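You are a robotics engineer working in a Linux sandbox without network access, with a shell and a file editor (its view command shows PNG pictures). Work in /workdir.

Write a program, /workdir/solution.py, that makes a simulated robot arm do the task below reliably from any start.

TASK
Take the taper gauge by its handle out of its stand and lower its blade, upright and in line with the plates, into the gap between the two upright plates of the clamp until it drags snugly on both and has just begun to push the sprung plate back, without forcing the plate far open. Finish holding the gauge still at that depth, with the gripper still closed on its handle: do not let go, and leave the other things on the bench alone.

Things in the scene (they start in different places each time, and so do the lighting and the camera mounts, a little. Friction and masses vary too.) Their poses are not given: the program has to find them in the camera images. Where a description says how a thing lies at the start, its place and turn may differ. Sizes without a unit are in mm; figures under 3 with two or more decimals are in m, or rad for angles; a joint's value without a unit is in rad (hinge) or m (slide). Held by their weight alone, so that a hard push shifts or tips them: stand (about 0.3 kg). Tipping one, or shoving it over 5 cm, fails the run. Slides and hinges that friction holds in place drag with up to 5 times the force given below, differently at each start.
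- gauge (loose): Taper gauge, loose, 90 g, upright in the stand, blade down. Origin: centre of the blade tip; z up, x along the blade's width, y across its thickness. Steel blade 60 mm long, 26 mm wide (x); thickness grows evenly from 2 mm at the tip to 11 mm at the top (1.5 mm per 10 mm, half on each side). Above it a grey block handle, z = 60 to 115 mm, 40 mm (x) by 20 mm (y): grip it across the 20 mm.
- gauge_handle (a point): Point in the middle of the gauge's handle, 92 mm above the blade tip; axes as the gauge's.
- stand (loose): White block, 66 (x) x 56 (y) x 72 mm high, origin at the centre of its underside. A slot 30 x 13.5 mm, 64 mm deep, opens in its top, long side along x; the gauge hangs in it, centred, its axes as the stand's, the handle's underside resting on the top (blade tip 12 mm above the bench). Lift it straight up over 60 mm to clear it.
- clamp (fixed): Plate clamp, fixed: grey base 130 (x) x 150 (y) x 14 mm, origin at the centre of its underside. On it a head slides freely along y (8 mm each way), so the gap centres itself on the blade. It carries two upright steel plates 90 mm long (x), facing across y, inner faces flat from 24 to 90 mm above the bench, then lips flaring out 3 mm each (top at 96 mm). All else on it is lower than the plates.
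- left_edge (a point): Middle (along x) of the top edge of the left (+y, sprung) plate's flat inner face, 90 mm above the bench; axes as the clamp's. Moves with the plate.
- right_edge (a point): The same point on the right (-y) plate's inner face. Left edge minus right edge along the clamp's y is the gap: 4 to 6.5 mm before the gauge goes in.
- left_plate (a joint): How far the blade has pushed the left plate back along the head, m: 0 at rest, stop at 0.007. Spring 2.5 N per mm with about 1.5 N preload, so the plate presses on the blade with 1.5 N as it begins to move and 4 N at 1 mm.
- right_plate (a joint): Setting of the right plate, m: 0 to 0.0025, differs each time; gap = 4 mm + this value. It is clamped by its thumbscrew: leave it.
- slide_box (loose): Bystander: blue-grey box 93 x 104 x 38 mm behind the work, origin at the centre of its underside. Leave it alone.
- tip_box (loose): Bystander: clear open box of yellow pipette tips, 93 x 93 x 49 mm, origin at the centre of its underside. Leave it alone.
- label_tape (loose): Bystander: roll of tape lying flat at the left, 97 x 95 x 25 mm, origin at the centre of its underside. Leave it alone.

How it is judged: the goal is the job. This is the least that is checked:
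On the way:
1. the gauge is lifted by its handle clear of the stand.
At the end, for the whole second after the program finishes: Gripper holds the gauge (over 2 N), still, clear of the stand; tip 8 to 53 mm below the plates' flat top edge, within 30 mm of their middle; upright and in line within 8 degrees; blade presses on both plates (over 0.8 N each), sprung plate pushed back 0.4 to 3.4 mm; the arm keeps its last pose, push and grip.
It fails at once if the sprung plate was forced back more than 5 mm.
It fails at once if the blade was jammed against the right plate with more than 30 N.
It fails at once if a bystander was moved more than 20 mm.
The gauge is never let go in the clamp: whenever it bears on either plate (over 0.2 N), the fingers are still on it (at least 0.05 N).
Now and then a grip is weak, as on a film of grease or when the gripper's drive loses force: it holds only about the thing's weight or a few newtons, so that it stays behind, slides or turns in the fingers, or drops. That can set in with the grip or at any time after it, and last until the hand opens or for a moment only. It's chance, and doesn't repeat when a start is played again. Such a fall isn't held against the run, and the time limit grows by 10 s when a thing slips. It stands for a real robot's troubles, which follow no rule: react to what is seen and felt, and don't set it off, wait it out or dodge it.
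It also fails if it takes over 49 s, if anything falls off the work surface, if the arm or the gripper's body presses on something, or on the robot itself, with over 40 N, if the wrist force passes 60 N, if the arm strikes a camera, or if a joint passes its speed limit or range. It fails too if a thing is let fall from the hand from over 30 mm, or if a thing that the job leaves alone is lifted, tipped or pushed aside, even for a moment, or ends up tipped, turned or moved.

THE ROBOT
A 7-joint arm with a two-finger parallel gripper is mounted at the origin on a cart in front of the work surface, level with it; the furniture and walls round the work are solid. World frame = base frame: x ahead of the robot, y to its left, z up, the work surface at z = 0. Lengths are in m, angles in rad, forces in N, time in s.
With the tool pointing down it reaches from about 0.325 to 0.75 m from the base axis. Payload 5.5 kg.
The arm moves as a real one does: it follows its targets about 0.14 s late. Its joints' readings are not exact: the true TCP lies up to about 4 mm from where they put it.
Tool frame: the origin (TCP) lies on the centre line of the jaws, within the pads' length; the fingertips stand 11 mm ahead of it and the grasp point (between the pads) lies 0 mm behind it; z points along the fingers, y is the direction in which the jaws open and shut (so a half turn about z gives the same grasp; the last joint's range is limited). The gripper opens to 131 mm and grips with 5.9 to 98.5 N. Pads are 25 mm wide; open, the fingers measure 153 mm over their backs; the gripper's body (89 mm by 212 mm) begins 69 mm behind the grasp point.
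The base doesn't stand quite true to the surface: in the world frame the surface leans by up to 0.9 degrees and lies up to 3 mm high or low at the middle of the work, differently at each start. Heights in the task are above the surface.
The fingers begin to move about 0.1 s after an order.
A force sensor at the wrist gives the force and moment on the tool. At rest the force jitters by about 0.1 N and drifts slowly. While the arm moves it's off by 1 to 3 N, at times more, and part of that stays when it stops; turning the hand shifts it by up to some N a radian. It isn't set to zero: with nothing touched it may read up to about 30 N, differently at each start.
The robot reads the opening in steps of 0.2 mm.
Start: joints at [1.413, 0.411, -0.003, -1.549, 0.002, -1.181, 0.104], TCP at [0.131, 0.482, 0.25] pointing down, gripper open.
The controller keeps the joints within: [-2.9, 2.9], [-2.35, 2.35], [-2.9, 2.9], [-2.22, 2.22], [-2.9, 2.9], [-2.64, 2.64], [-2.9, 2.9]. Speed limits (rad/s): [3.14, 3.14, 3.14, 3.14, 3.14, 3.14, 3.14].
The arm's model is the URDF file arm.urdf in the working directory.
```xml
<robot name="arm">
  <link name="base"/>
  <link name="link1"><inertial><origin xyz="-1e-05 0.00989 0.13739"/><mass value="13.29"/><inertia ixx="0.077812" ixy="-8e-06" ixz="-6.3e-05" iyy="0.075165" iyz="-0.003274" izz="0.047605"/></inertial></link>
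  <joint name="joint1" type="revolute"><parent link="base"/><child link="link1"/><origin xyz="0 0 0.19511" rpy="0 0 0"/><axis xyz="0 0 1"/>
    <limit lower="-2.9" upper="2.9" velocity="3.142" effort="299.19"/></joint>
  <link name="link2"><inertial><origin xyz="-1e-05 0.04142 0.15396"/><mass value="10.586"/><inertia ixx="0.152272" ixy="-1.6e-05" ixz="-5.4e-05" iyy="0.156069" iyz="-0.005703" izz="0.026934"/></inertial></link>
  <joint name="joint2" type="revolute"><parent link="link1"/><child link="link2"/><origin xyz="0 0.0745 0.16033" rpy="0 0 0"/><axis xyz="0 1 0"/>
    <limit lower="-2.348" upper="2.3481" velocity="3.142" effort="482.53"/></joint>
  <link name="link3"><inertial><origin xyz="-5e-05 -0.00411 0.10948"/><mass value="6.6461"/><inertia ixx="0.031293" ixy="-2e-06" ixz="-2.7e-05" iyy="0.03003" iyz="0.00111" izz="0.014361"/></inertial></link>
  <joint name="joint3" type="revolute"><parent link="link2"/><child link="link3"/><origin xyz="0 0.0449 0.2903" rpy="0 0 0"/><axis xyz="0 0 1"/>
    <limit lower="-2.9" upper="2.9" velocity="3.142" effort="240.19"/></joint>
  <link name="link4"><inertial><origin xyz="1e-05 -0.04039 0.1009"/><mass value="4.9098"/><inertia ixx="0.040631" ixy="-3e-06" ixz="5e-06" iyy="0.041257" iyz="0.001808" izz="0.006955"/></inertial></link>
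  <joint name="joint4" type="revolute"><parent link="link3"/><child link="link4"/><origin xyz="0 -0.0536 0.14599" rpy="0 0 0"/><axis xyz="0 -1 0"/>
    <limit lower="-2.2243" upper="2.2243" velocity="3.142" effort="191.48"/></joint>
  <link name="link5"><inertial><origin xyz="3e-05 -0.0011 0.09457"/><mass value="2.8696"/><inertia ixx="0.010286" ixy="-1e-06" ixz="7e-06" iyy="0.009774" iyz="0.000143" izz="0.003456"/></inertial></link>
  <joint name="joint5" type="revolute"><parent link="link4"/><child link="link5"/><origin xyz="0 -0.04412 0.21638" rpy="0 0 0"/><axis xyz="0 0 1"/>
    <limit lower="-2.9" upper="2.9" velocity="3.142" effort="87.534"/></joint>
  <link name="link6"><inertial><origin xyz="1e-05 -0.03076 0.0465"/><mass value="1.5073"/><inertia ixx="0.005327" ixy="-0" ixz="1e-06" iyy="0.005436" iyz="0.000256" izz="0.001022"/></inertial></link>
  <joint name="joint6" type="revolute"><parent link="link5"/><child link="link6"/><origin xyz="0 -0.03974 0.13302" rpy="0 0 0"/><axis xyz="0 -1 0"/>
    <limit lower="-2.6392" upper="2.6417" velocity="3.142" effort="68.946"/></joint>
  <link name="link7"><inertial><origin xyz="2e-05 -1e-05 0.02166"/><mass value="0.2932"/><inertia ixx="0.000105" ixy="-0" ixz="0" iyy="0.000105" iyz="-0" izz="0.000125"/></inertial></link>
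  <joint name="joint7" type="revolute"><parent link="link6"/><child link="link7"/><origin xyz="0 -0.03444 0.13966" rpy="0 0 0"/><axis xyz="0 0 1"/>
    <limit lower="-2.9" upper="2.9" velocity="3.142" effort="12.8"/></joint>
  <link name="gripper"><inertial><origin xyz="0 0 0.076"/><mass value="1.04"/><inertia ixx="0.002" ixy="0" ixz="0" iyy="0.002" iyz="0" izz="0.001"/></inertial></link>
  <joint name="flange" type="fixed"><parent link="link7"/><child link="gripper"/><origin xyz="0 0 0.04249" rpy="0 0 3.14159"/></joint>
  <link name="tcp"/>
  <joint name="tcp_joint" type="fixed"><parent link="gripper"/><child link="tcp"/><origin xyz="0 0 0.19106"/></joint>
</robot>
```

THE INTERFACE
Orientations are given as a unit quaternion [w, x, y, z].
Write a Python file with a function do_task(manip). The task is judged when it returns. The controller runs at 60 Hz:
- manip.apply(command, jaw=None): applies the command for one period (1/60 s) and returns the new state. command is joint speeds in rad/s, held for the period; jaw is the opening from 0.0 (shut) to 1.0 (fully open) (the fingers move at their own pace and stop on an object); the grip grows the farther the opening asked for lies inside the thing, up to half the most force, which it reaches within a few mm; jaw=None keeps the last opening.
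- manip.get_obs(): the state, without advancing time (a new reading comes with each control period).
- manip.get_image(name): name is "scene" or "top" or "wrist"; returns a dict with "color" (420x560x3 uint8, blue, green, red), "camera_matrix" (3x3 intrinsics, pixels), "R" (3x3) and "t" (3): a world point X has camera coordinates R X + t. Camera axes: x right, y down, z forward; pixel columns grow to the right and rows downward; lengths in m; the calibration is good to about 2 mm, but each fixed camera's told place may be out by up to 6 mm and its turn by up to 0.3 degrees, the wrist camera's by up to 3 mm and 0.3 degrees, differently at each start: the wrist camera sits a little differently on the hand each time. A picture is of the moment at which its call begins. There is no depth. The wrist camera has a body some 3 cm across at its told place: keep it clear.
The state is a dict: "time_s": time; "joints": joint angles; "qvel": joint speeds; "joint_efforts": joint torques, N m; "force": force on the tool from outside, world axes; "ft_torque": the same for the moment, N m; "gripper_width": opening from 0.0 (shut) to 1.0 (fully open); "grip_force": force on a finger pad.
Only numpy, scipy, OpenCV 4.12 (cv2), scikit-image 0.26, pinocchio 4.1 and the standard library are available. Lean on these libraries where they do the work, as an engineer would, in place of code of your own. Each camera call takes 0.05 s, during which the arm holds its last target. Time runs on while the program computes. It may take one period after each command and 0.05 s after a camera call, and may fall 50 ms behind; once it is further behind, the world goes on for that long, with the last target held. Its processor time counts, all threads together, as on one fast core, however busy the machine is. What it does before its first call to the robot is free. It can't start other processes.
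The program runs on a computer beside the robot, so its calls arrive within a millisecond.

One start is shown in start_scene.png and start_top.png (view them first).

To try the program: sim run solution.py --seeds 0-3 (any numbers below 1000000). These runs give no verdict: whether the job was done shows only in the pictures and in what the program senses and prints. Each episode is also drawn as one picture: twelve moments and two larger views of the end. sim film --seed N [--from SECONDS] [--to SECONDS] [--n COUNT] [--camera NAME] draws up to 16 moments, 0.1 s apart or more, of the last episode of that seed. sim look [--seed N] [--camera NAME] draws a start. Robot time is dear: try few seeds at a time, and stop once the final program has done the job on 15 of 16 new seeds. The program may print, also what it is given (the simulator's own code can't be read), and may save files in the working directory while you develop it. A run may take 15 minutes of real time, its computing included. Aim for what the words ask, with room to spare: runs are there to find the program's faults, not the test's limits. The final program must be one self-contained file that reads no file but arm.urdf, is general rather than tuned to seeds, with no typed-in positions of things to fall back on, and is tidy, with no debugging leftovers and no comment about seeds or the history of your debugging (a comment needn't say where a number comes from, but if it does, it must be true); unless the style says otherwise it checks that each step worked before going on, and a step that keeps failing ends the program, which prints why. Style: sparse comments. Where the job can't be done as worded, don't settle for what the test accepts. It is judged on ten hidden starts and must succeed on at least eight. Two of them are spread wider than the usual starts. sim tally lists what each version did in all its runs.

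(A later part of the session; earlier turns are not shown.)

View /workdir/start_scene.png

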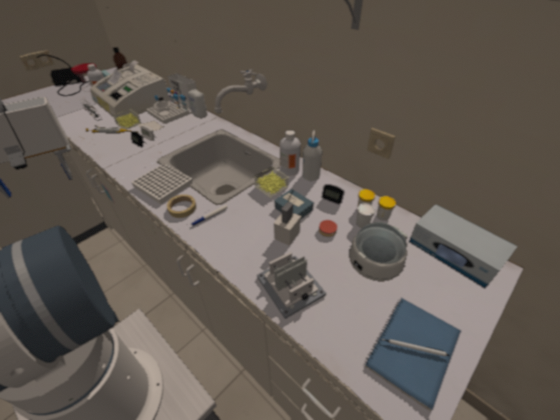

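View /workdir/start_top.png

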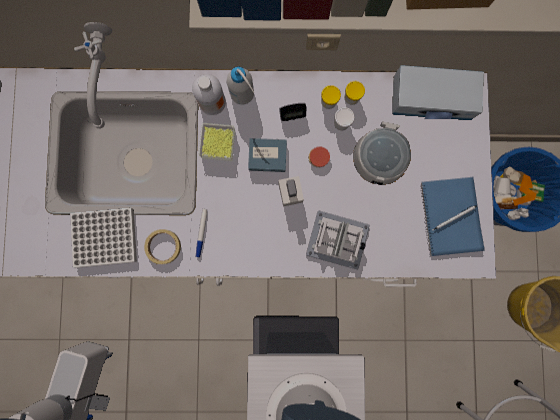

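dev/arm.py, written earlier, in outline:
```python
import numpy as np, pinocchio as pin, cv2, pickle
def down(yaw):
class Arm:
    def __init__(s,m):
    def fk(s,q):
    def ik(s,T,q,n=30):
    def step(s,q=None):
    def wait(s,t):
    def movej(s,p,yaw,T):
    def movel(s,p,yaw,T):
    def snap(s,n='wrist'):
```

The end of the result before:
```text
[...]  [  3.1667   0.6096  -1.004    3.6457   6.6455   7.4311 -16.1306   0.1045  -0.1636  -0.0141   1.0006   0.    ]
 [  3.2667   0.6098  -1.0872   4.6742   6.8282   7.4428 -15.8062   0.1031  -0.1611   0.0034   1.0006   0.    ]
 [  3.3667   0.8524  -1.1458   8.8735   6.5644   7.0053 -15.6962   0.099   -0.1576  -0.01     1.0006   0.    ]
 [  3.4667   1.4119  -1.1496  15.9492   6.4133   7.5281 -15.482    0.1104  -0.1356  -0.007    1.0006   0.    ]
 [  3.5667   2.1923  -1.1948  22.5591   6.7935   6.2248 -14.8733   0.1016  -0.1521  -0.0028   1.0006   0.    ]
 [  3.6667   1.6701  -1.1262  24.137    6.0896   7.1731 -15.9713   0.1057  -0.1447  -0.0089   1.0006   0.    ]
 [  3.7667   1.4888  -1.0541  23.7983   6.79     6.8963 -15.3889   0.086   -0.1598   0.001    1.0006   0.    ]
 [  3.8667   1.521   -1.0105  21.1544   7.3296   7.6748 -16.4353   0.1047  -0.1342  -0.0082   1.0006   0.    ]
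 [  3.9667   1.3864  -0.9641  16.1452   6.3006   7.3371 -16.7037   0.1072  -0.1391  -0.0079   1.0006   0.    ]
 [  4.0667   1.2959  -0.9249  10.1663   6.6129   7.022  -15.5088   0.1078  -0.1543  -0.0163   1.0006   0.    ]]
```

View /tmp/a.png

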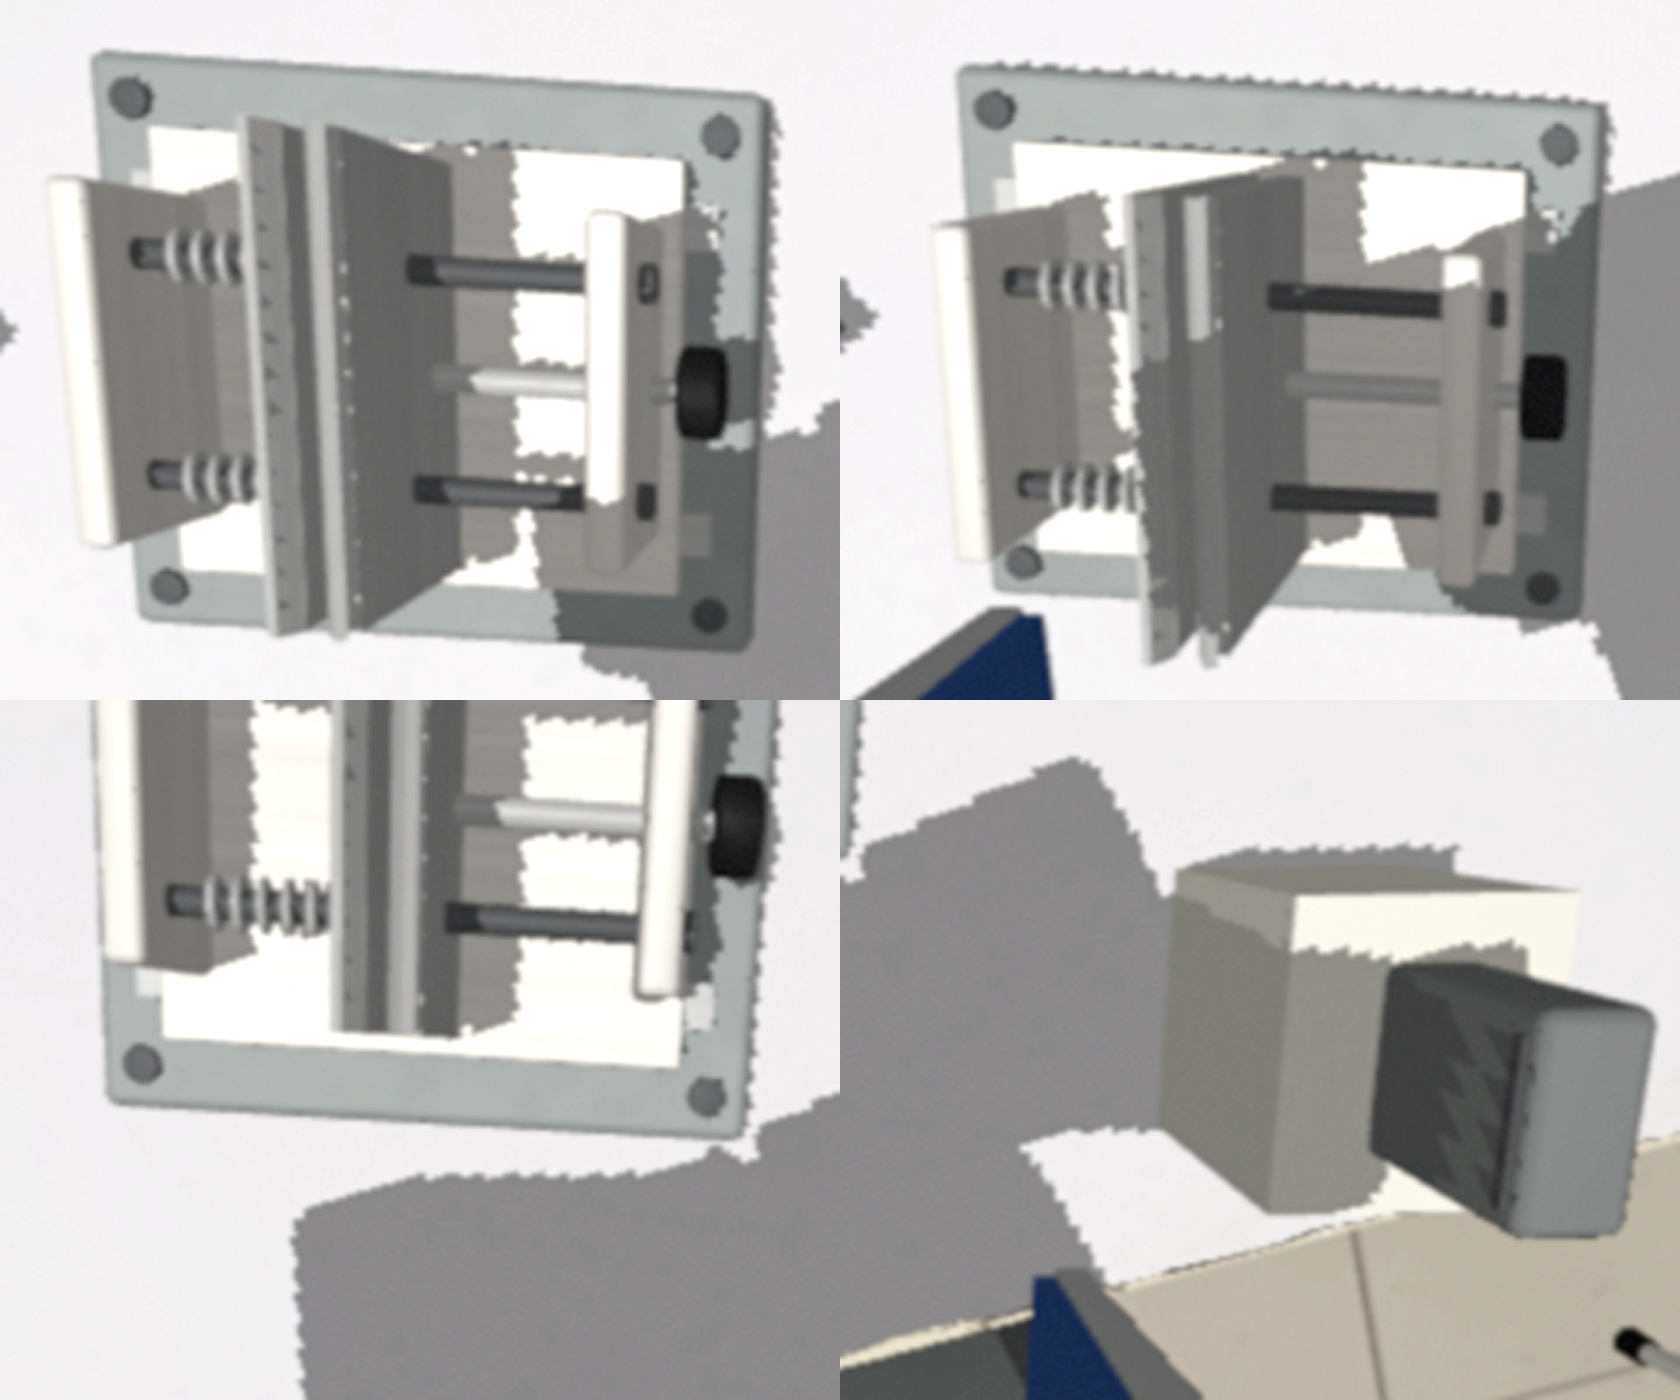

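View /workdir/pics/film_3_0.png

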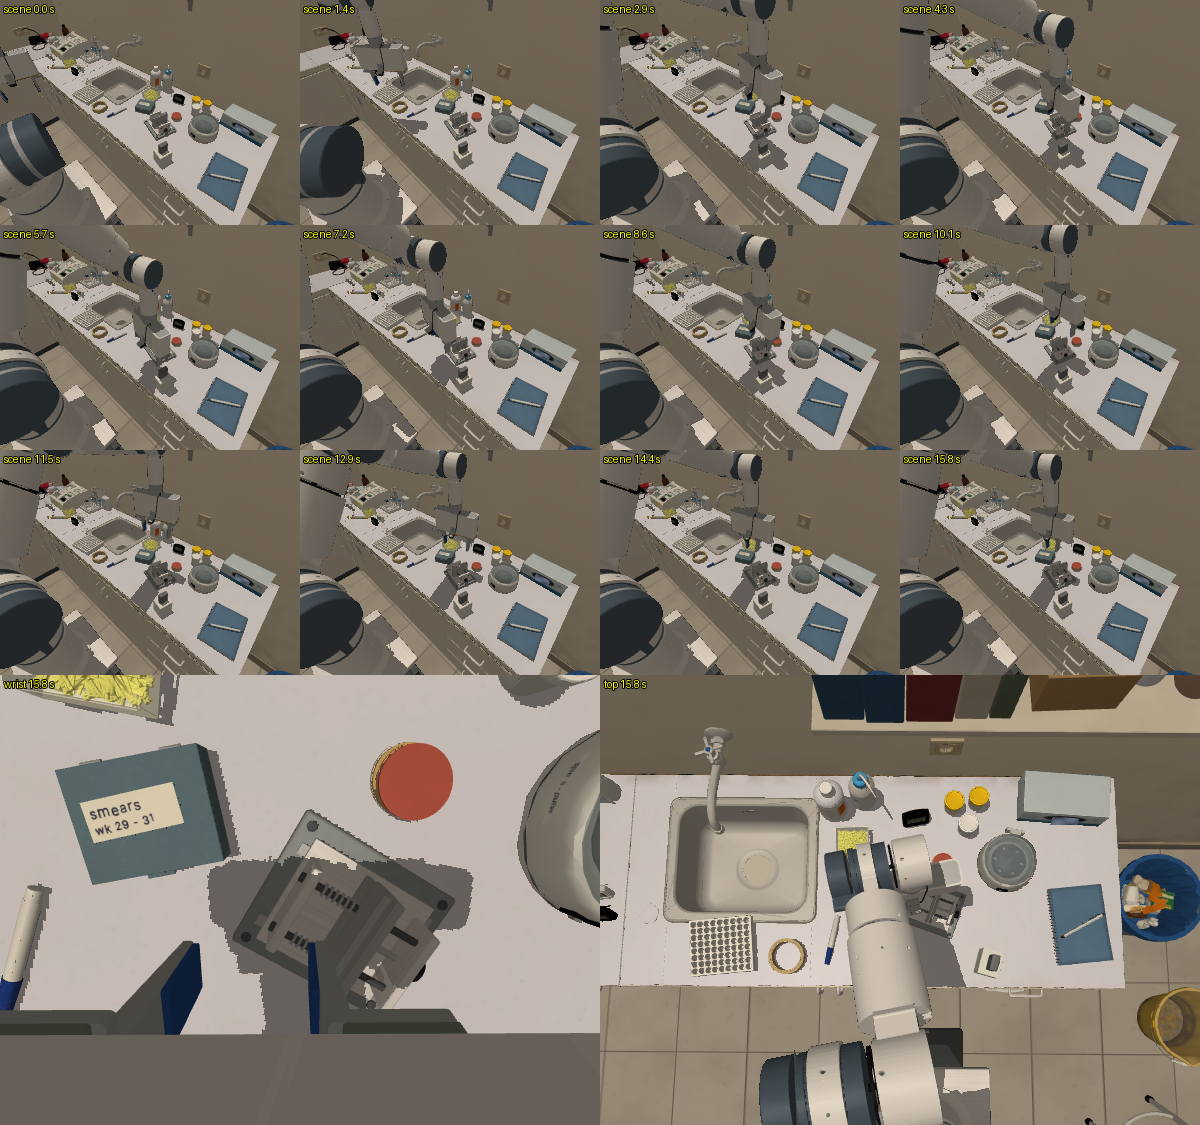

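```bash
cd /workdir; cat > dev/ortho.py <<'E'
import cv2,numpy as np,pickle
def proj(c,P):
    X=(P@np.array(c['R']).T+c['t'])@np.array(c['camera_matrix']).T;return X[...,:2]/X[...,2:]
def ortho(c,x,y,yaw,z,half=.1,res=.00025,gain=1.5,grid=.01):
    n=int(2*half/res);a=half-np.arange(n)*res;X,Y=np.meshgrid(a,a,indexing='ij')
    P=np.stack([x+X*np.cos(yaw)-Y*np.sin(yaw),y+X*np.sin(yaw)+Y*np.cos(yaw),X*0+z],-1)
    uv=proj(c,P).astype(np.float32);im=cv2.convertScaleAbs(cv2.remap(c['color'],uv[...,0],uv[...,1],cv2.INTER_CUBIC),alpha=gain)
    if grid:
        k=round(grid/res);im[::k,::k]=(0,0,255);im[1::k,::k]=(0,0,255);cv2.drawMarker(im,(n//2,n//2),(0,255,0),0,10)
    return im
E
python3 -c "
import sys;sys.path.insert(0,'dev')
from ortho import *;from arm import *
from scipy.optimize import least_squares
np.set_printoptions(precision=4,suppress=True,linewidth=200)
S,L=pickle.load(open('data/p2.pkl','rb'))
def tri(obs):
    r=least_squares(lambda p:np.concatenate([proj(S[i],p)-uv for i,uv in obs]),[.5,0,0]);return r.x,r.fun.round(1)
f=lambda x,y,x0,y0:(np.array([x,y])+.5)/3.5-.5+[x0,y0]
A=[(130,97),(719,135),(169,586),(709,615)];B=[(994-840,108),(1558-840,145),(1024-840,562),(1542-840,588)];C=[None,None,(142,363),(706,396)]
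for a,b,c in zip(A,B,C):
    print(tri([(3,f(*a,30,10)),(6,f(*b,50,70))]+([(5,f(*c,110,0))] if c else [])))
print(back(S[5],f(1590-840,420,320,80),.127))
"
```

```text
(array([0.6502, 0.0381, 0.0159]), array([-0.1,  0. ,  0.1, -0. ]))
(array([ 0.6062, -0.0851,  0.0177]), array([-0.2,  0.1,  0.2, -0.1]))
(array([0.5456, 0.0739, 0.018 ]), array([ 0.3,  0.3,  0.4,  0.1, -0.6, -0.4]))
(array([ 0.5023, -0.0487,  0.0159]), array([ 0.1,  0.3,  0.5,  0.1, -0.5, -0.4]))
[ 0.4265 -0.1528  0.127 ]
```

```bash
cd /workdir; python3 -c "
import sys;sys.path.insert(0,'dev')
from ortho import *;from arm import *
S,L=pickle.load(open('data/p2.pkl','rb'))
cv2.imwrite('/tmp/a.png',np.vstack([np.hstack([ortho(S[i],.4265,-.153,-.28,z,.05,.00025) for i,z in ((2,.129),(5,.129),(5,.074),(4,.074))]),np.hstack([ortho(S[i],.5761,-.0054,-.333,z,.1,.00025) for i,z in ((2,.098),(5,.098))])]))
"
```

View /tmp/a.png

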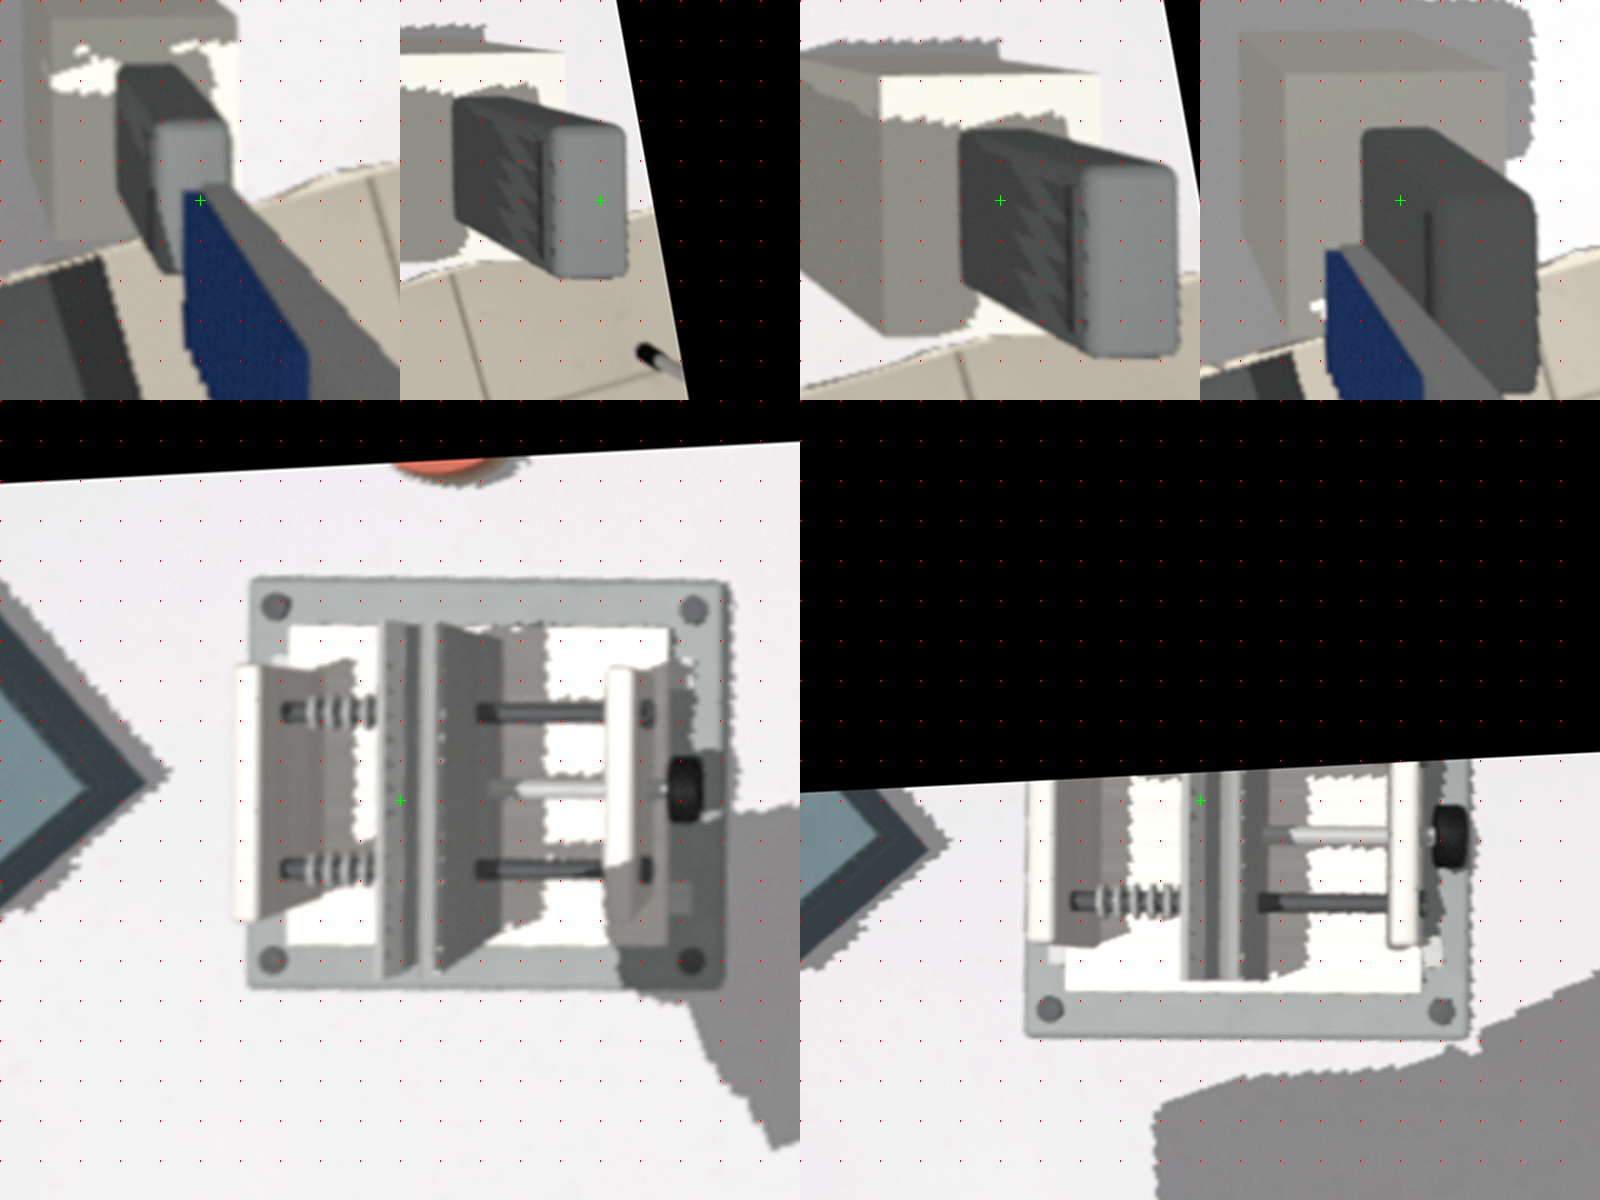

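```bash
cd /workdir; cat dev/arm.py > dev/p3.py; cat >> dev/p3.py <<'E'
def do_task(m):
    a=Arm(m);S=[a.snap('top'),a.snap()]
    yc=-.333;yg=-.28
    g=np.array([.4275,-.1505,0]);c=np.array([.5758,-.0064,0])
    def go(o,d,yaw,T,j=False,fix=False):
        p=o+np.array([d[0]*np.cos(yaw)-d[1]*np.sin(yaw),d[0]*np.sin(yaw)+d[1]*np.cos(yaw),d[2]])
        (a.movej if j else a.movel)(p+a.off,yaw,T);a.wait(.4)
        if fix:
            a.off+=p-a.fk(np.array(a.obs['joints'])).translation;a.movel(p+a.off,yaw,.3);a.wait(.4)
        S.append(a.snap());print(len(S)-1,(1e3*(p-S[-1]['tcp'][:3,3])).round(1),a.obs['force'].round(2),a.obs['grip_force'],a.obs['gripper_width']*131)
    a.off=np.zeros(3)
    go(c,(-.04,.0234,.22),yc,2.2,True)
    go(c,(-.04,.0234,.14),yc,.8)
    go(c,(0,.0234,.14),yc,.6)
    go(c,(0,.0234,.2),yc,.6)
    go(g,(-.04,.0234,.22),yg,1.2)
    go(g,(-.04,.0234,.16),yg,.6)
    a.jaw=.5
    go(g,(0,0,.16),yg,.6,fix=True)
    go(g,(0,0,.106),yg,.8,fix=True)
    a.jaw=0;a.wait(1.);S.append(a.snap())
    go(g,(0,0,.126),yg,.6)
    go(g,(0,0,.21),yg,.8)
    go(c,(0,0,.21),yc,1.5,fix=True)
    go(c,(0,0,.195),yc,.6,fix=True)
    S.append(a.snap('scene'))
    A=a.fk(a.q);print(a.obs['time_s'],len(a.log))
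    for i in range(1,int(60*5.3)):
        A.translation[2]-=.01/60;a.step(a.ik(A,a.q))
        if i%45==0:S.append(a.snap())
    a.wait(1);S.append(a.snap());S.append(a.snap('scene'))
    pickle.dump((S,np.array(a.log)),open('data/p3.pkl','wb'))
    S=[s['color'] for s in S[2:]];S+=[S[0]*0]*12
    for k in (0,1):cv2.imwrite(f'data/p3{k}.png',np.vstack([np.hstack(S[i+12*k:i+3+12*k]) for i in (0,3,6,9)]))
E
sim run dev/p3.py --seeds 0
```

View /workdir/data/p30.png

View /workdir/data/p31.png

```text
seed 0: ran (28.62 s, 0.29 s of it while the program computed)
  peaks (forces smoothed over 0.04 s; joint_speed as a share of its limit): {'wrist_N': 5.51, 'joint_speed': 0.34}
  printed:
    2 [-0.9  0.4 -4.1] [  6.54   7.44 -16.18] 0.0 131.08193745232646
    3 [-2.2  0.2 -4.1] [  6.5    7.44 -16.04] 0.0 131.08193745232646
    4 [-1.2  1.1 -4.2] [  6.54   7.21 -15.96] 0.0 131.08193745232646
    5 [-0.8  1.2 -3.5] [  6.56   7.38 -15.88] 0.0 131.08193745232646
    6 [-1.3  0.6 -3.3] [  6.74   7.56 -16.04] 0.0 131.08193745232646
    7 [-1.5  1.3 -3.7] [  6.8    7.52 -15.8 ] 0.0 131.08193745232646
    8 [-0.6  0.4 -0.5] [  6.68   7.44 -15.65] 0.0 65.43405034324944
    9 [ 0.3 -0.3  0.5] [  6.55   7.4  -15.84] 0.0 65.43405034324944
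    11 [ 0.4 -0.8  0.5] [  6.57   7.42 -16.87] 49.17876899242401 19.88681922196796
    12 [ 1.3 -0.2  0.2] [  6.75   7.49 -16.98] 49.178529381752014 19.88681922196796
    13 [ 0.4 -0.7  0.5] [  6.49   7.08 -16.79] 49.17821645736694 19.88681922196796
    14 [ 0.2 -1.   0.8] [  6.57   7.3  -16.67] 49.178080558776855 19.88681922196796
    20.2 1170
seed 0 drawn, picture: /workdir/pics/film_4_0.png
1 run
```

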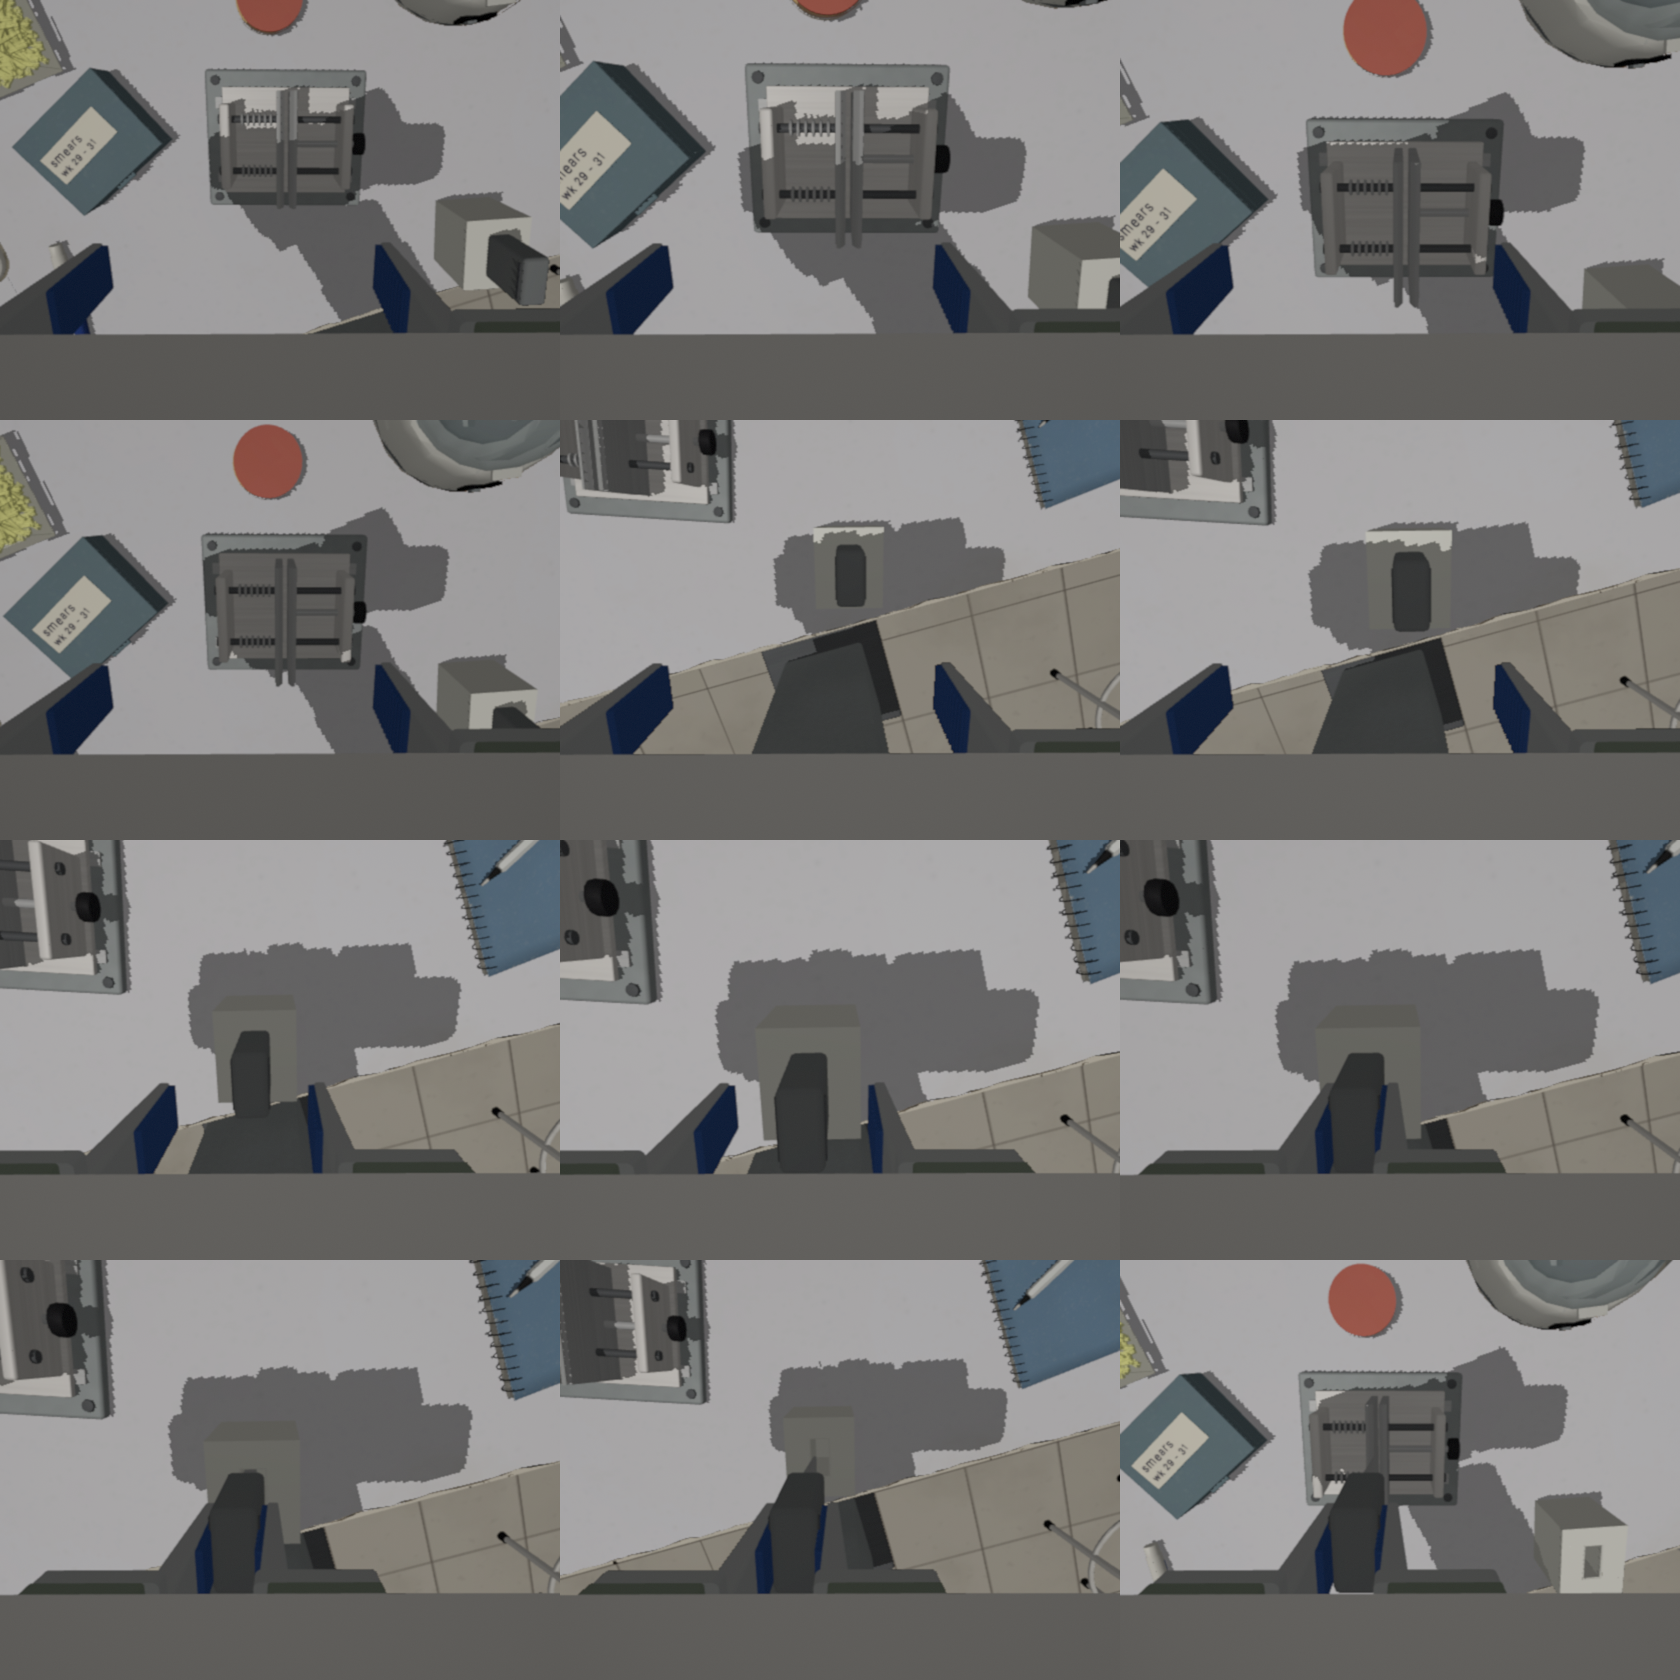

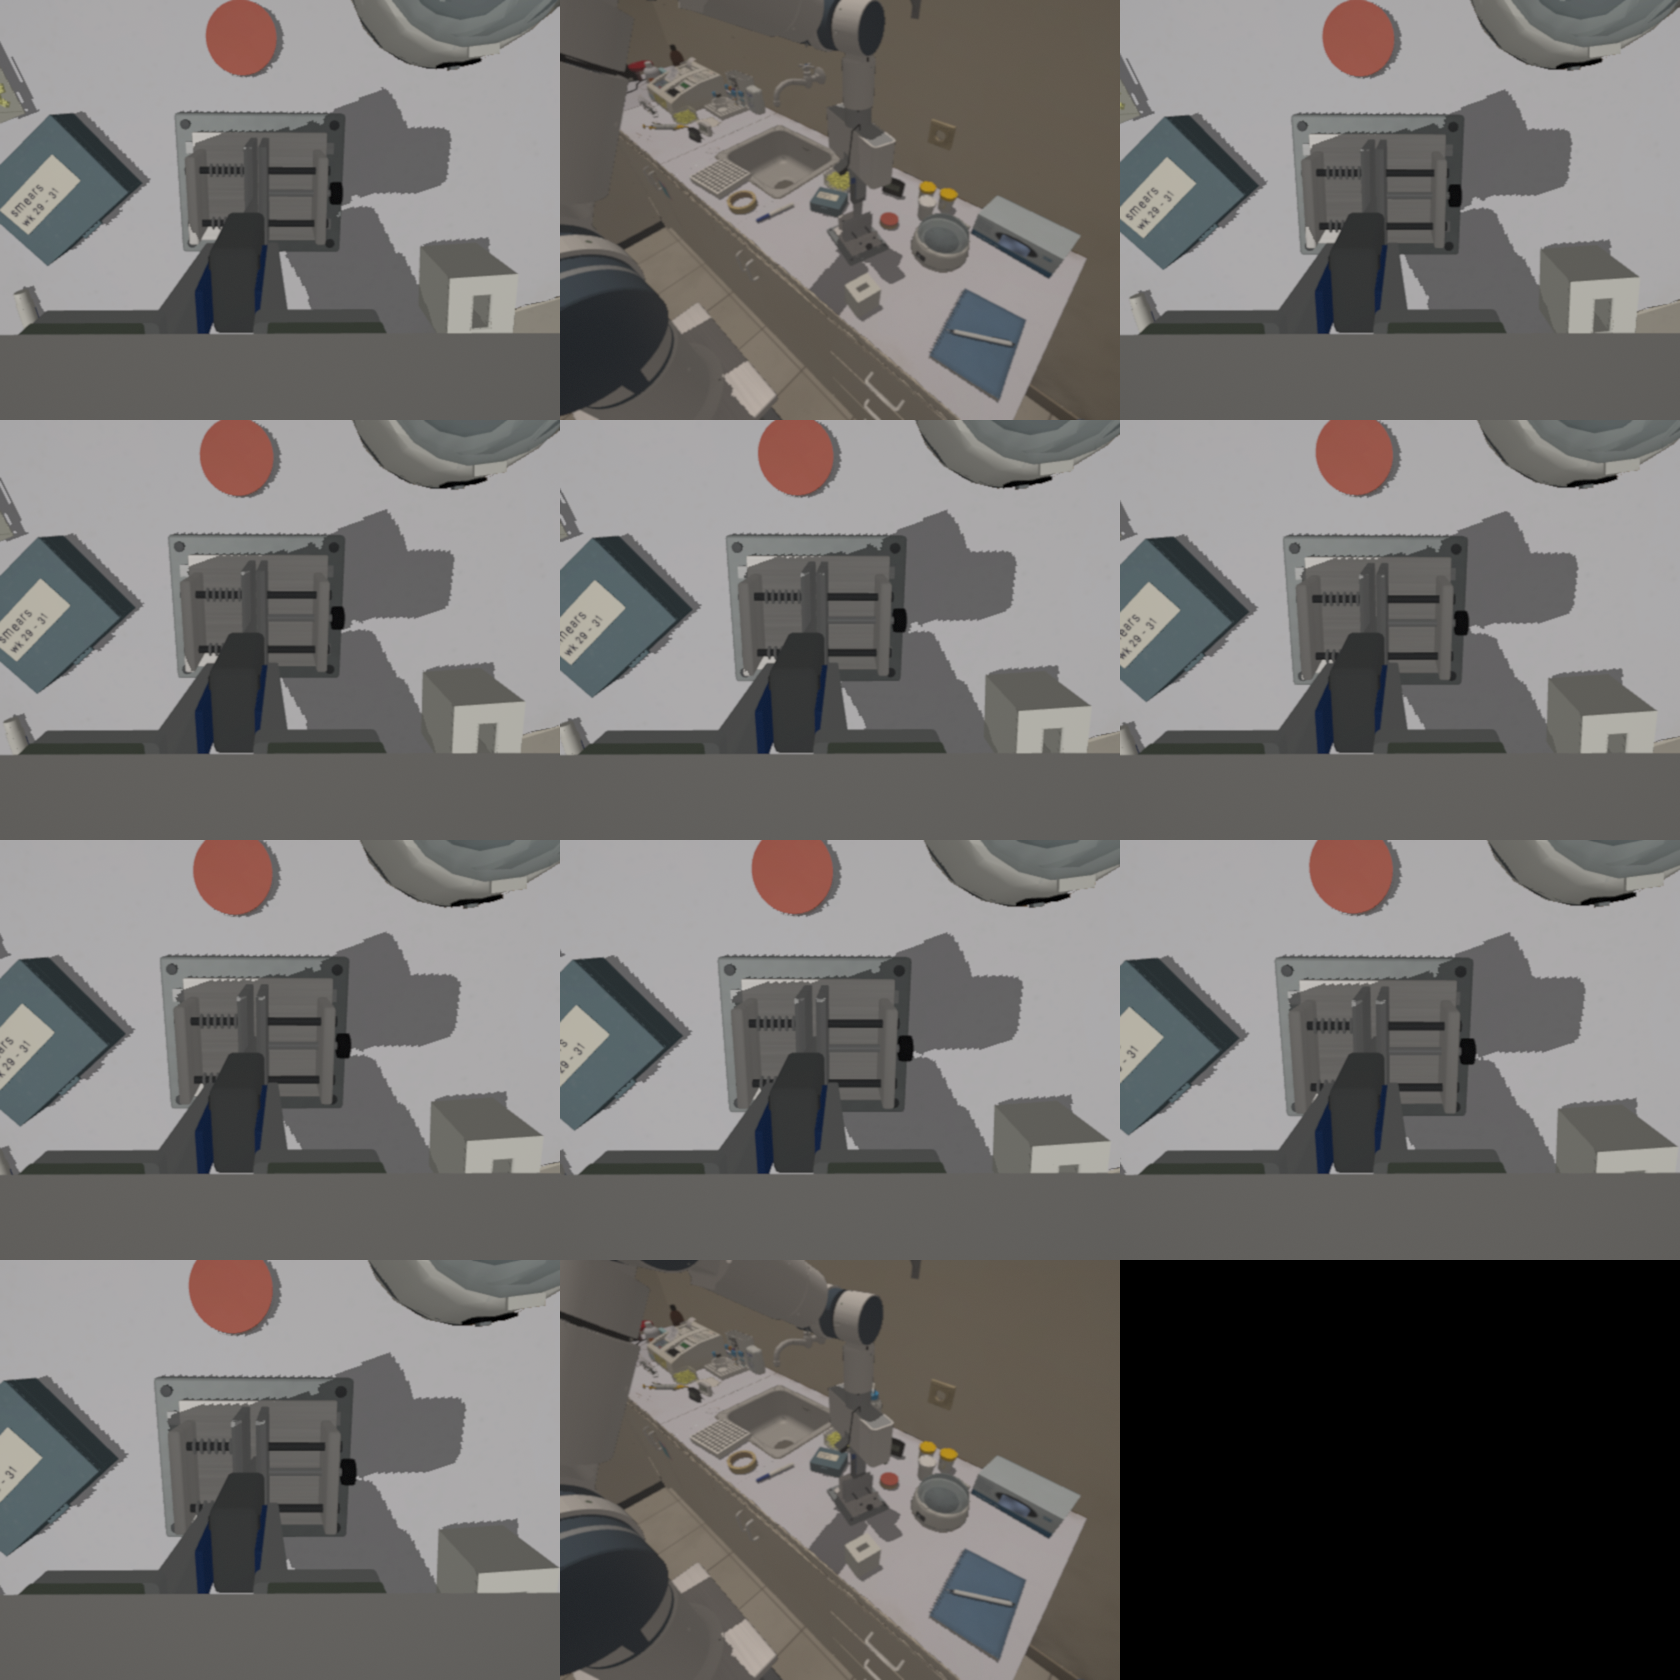

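```bash
cd /workdir; python3 -c "
import sys;sys.path.insert(0,'dev')
from ortho import *;from arm import *
np.set_printoptions(precision=2,suppress=True,linewidth=200)
S,L=pickle.load(open('data/p3.pkl','rb'))
for i in range(1160,len(L)-8,8):
    l=L[i:i+8].mean(0);print(np.r_[l[0],1e3*l[3],1e3*l[4:7],l[7:10]-L[1160:1170,7:10].mean(0),L[i:i+8,9].std(),l[10:13]*10,l[14]])
z=lambda a,f:cv2.convertScaleAbs(cv2.resize(a,None,fx=f,fy=f,interpolation=cv2.INTER_CUBIC),alpha=2)
cv2.imwrite('/tmp/a.png',np.vstack([np.hstack([z(S[i]['color'][y:y+200,x:x+100],4) for i,x,y in r]) for r in (((3,240,70),(4,240,120),(7,240,60),(8,200,140)),((14,195,135),(19,195,135),(23,195,135),(12,195,135)))]))
"
```

View /tmp/a.png

```text
[ 20.11 190.84 575.57  -5.16 194.21  -0.     0.01  -0.02   0.07   1.19  -1.46  -0.08  49.18]
[ 20.32 190.4  575.54  -6.04 194.22   0.01  -0.06  -0.02   0.09   1.24  -1.44  -0.12  49.18]
[ 20.48 189.09 575.44  -7.05 194.1    0.01  -0.22  -0.02   0.1    0.98  -1.49  -0.06  49.18]
[ 20.61 187.76 575.58  -7.16 193.52   0.24  -0.13  -0.2    0.08   1.15  -1.45  -0.06  49.18]
[ 20.74 186.42 575.85  -7.13 192.97   0.02  -0.09  -0.21   0.17   1.15  -1.46  -0.1   49.18]
[ 20.88 185.09 576.08  -7.11 192.14  -0.04  -0.19   0.01   0.28   1.1   -1.44  -0.1   49.18]
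[ 21.01 183.76 575.81  -7.11 189.94  -0.12  -0.18  -0.16   0.14   1.12  -1.34  -0.1   49.18]
[ 21.19 182.42 575.64  -7.19 187.82   0.19   0.01   0.11   0.13   1.21  -1.43  -0.08  49.18]
[ 21.32 181.09 575.69  -7.54 186.78  -0.01   0.25   0.26   0.11   1.57  -1.61  -0.09  49.18]
[ 21.46 179.76 575.67  -7.48 185.38   0.04   0.34   0.18   0.16   2.02  -1.71  -0.07  49.18]
[ 21.59 178.42 575.65  -7.45 183.99   0.03   0.52  -0.01   0.16   2.07  -1.75  -0.1   49.18]
[ 21.73 177.09 575.64  -7.45 182.62   0.16   0.51  -0.05   0.15   2.1   -1.78  -0.09  49.18]
[ 21.88 175.76 575.64  -7.42 181.06   0.31   0.45   0.27   0.22   2.19  -1.85  -0.07  49.18]
[ 22.04 174.42 575.67  -7.42 179.82   0.03   0.27   0.29   0.14   2.1   -1.67  -0.08  49.18]
[ 22.17 173.09 575.71  -7.39 178.63   0.08   0.29  -0.03   0.17   2.24  -1.8   -0.11  49.18]
[ 22.31 171.76 575.69  -7.38 177.27   0.1    0.54   0.09   0.13   2.2   -1.78  -0.05  49.18]
[ 22.44 170.42 575.71  -7.36 175.93   0.02   0.49   0.08   0.09   2.3   -1.87  -0.12  49.18]
[ 22.57 169.09 575.72  -7.34 174.59  -0.06   0.33   0.14   0.15   2.27  -1.83  -0.1   49.18]
[ 22.75 167.76 575.71  -7.33 172.92   0.09   0.33   0.     0.15   2.29  -1.87  -0.12  49.18]
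[ 22.89 166.42 575.79  -7.32 171.9    0.19   0.63   0.14   0.13   2.31  -1.8   -0.12  49.18]
[ 23.03 165.09 575.8   -7.3  170.62  -0.25   0.25   0.56   0.45   2.28  -1.82  -0.29  49.18]
[ 23.16 163.76 575.87  -7.31 169.34  -0.09   0.41   1.02   0.13   2.28  -1.8   -0.4   49.18]
[ 23.29 162.42 575.88  -7.3  168.     0.01   0.4    1.3    0.09   2.28  -1.89  -0.5   49.18]
[ 23.44 161.09 575.84  -7.49 166.56   0.11   0.61   1.52   0.13   2.57  -1.97  -0.53  49.18]
[ 23.61 159.76 575.78  -7.75 165.14   0.18   0.28   1.63   0.07   2.17  -1.85  -0.54  49.18]
[ 23.74 158.42 575.86  -7.72 164.05  -0.03   0.43   2.11   0.13   2.51  -1.94  -0.58  49.18]
[ 23.88 157.09 575.86  -7.72 162.71   0.38   0.36   2.07   0.07   2.47  -2.08  -0.7   49.18]
[ 24.01 155.76 575.86  -7.71 161.36   0.13   0.49   2.16   0.11   2.57  -2.06  -0.75  49.18]
[ 24.14 154.42 575.87  -7.7  160.03   0.23   0.51   2.59   0.2    2.56  -2.08  -0.84  49.18]
[ 24.31 153.09 575.87  -7.69 158.43   0.33   0.36   3.07   0.13   2.55  -2.26  -0.85  49.18]
[ 24.46 151.76 575.88  -7.69 157.26  -0.01   0.2    3.34   0.12   2.58  -1.93  -0.85  49.18]
[ 24.59 150.42 575.92  -7.67 156.03   0.16   0.5    3.61   0.13   2.54  -2.14  -0.92  49.18]
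[ 24.73 149.09 575.92  -7.42 154.68  -0.26   0.29   3.6    0.08   1.94  -2.14  -0.96  49.18]
[ 24.86 147.76 575.92  -7.27 153.34   0.01   0.45   3.75   0.16   2.24  -2.07  -1.02  49.18]
[ 24.99 146.42 575.94  -7.21 152.01   0.06   0.38   3.98   0.11   2.5   -2.06  -1.07  49.18]
[ 25.17 145.09 575.95  -7.2  150.33   0.21   0.24   4.34   0.19   2.46  -2.14  -1.08  49.18]
[ 25.31 143.76 575.98  -7.19 149.32  -0.     0.26   4.69   0.11   2.58  -1.97  -1.14  49.18]
[ 25.44 142.42 576.    -7.19 148.01   0.2    0.54   4.82   0.11   2.48  -2.16  -1.21  49.18]
[ 25.57 141.09 576.01  -7.18 146.66   0.33   0.21   5.01   0.14   2.5   -2.14  -1.21  49.18]
[ 25.71 139.76 576.02  -7.17 145.33  -0.09   0.51   5.65   0.26   2.56  -2.15  -1.2   49.18]
[ 25.86 138.44 576.03  -7.16 143.82   0.17   0.42   5.78   0.15   2.55  -2.24  -1.26  49.18]
[ 26.03 138.01 576.01  -7.16 142.55   0.18   0.37   6.17   0.07   2.5   -2.41  -1.38  49.18]
[ 26.16 138.01 576.01  -7.16 142.27   0.16   0.44   6.32   0.07   2.55  -2.04  -1.33  49.18]
[ 26.29 138.01 576.02  -7.16 142.26   0.12   0.45   6.39   0.08   2.58  -1.88  -1.32  49.18]
[ 26.42 138.01 576.02  -7.16 142.26   0.09   0.44   6.38   0.04   2.6   -1.86  -1.32  49.18]
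[ 26.56 138.01 576.02  -7.16 142.26   0.06   0.45   6.38   0.05   2.63  -1.86  -1.34  49.18]
[ 26.69 138.01 576.02  -7.16 142.26   0.1    0.47   6.37   0.03   2.61  -1.86  -1.3   49.18]
[ 26.82 138.01 576.02  -7.16 142.26   0.08   0.42   6.39   0.04   2.59  -1.85  -1.35  49.18]
```

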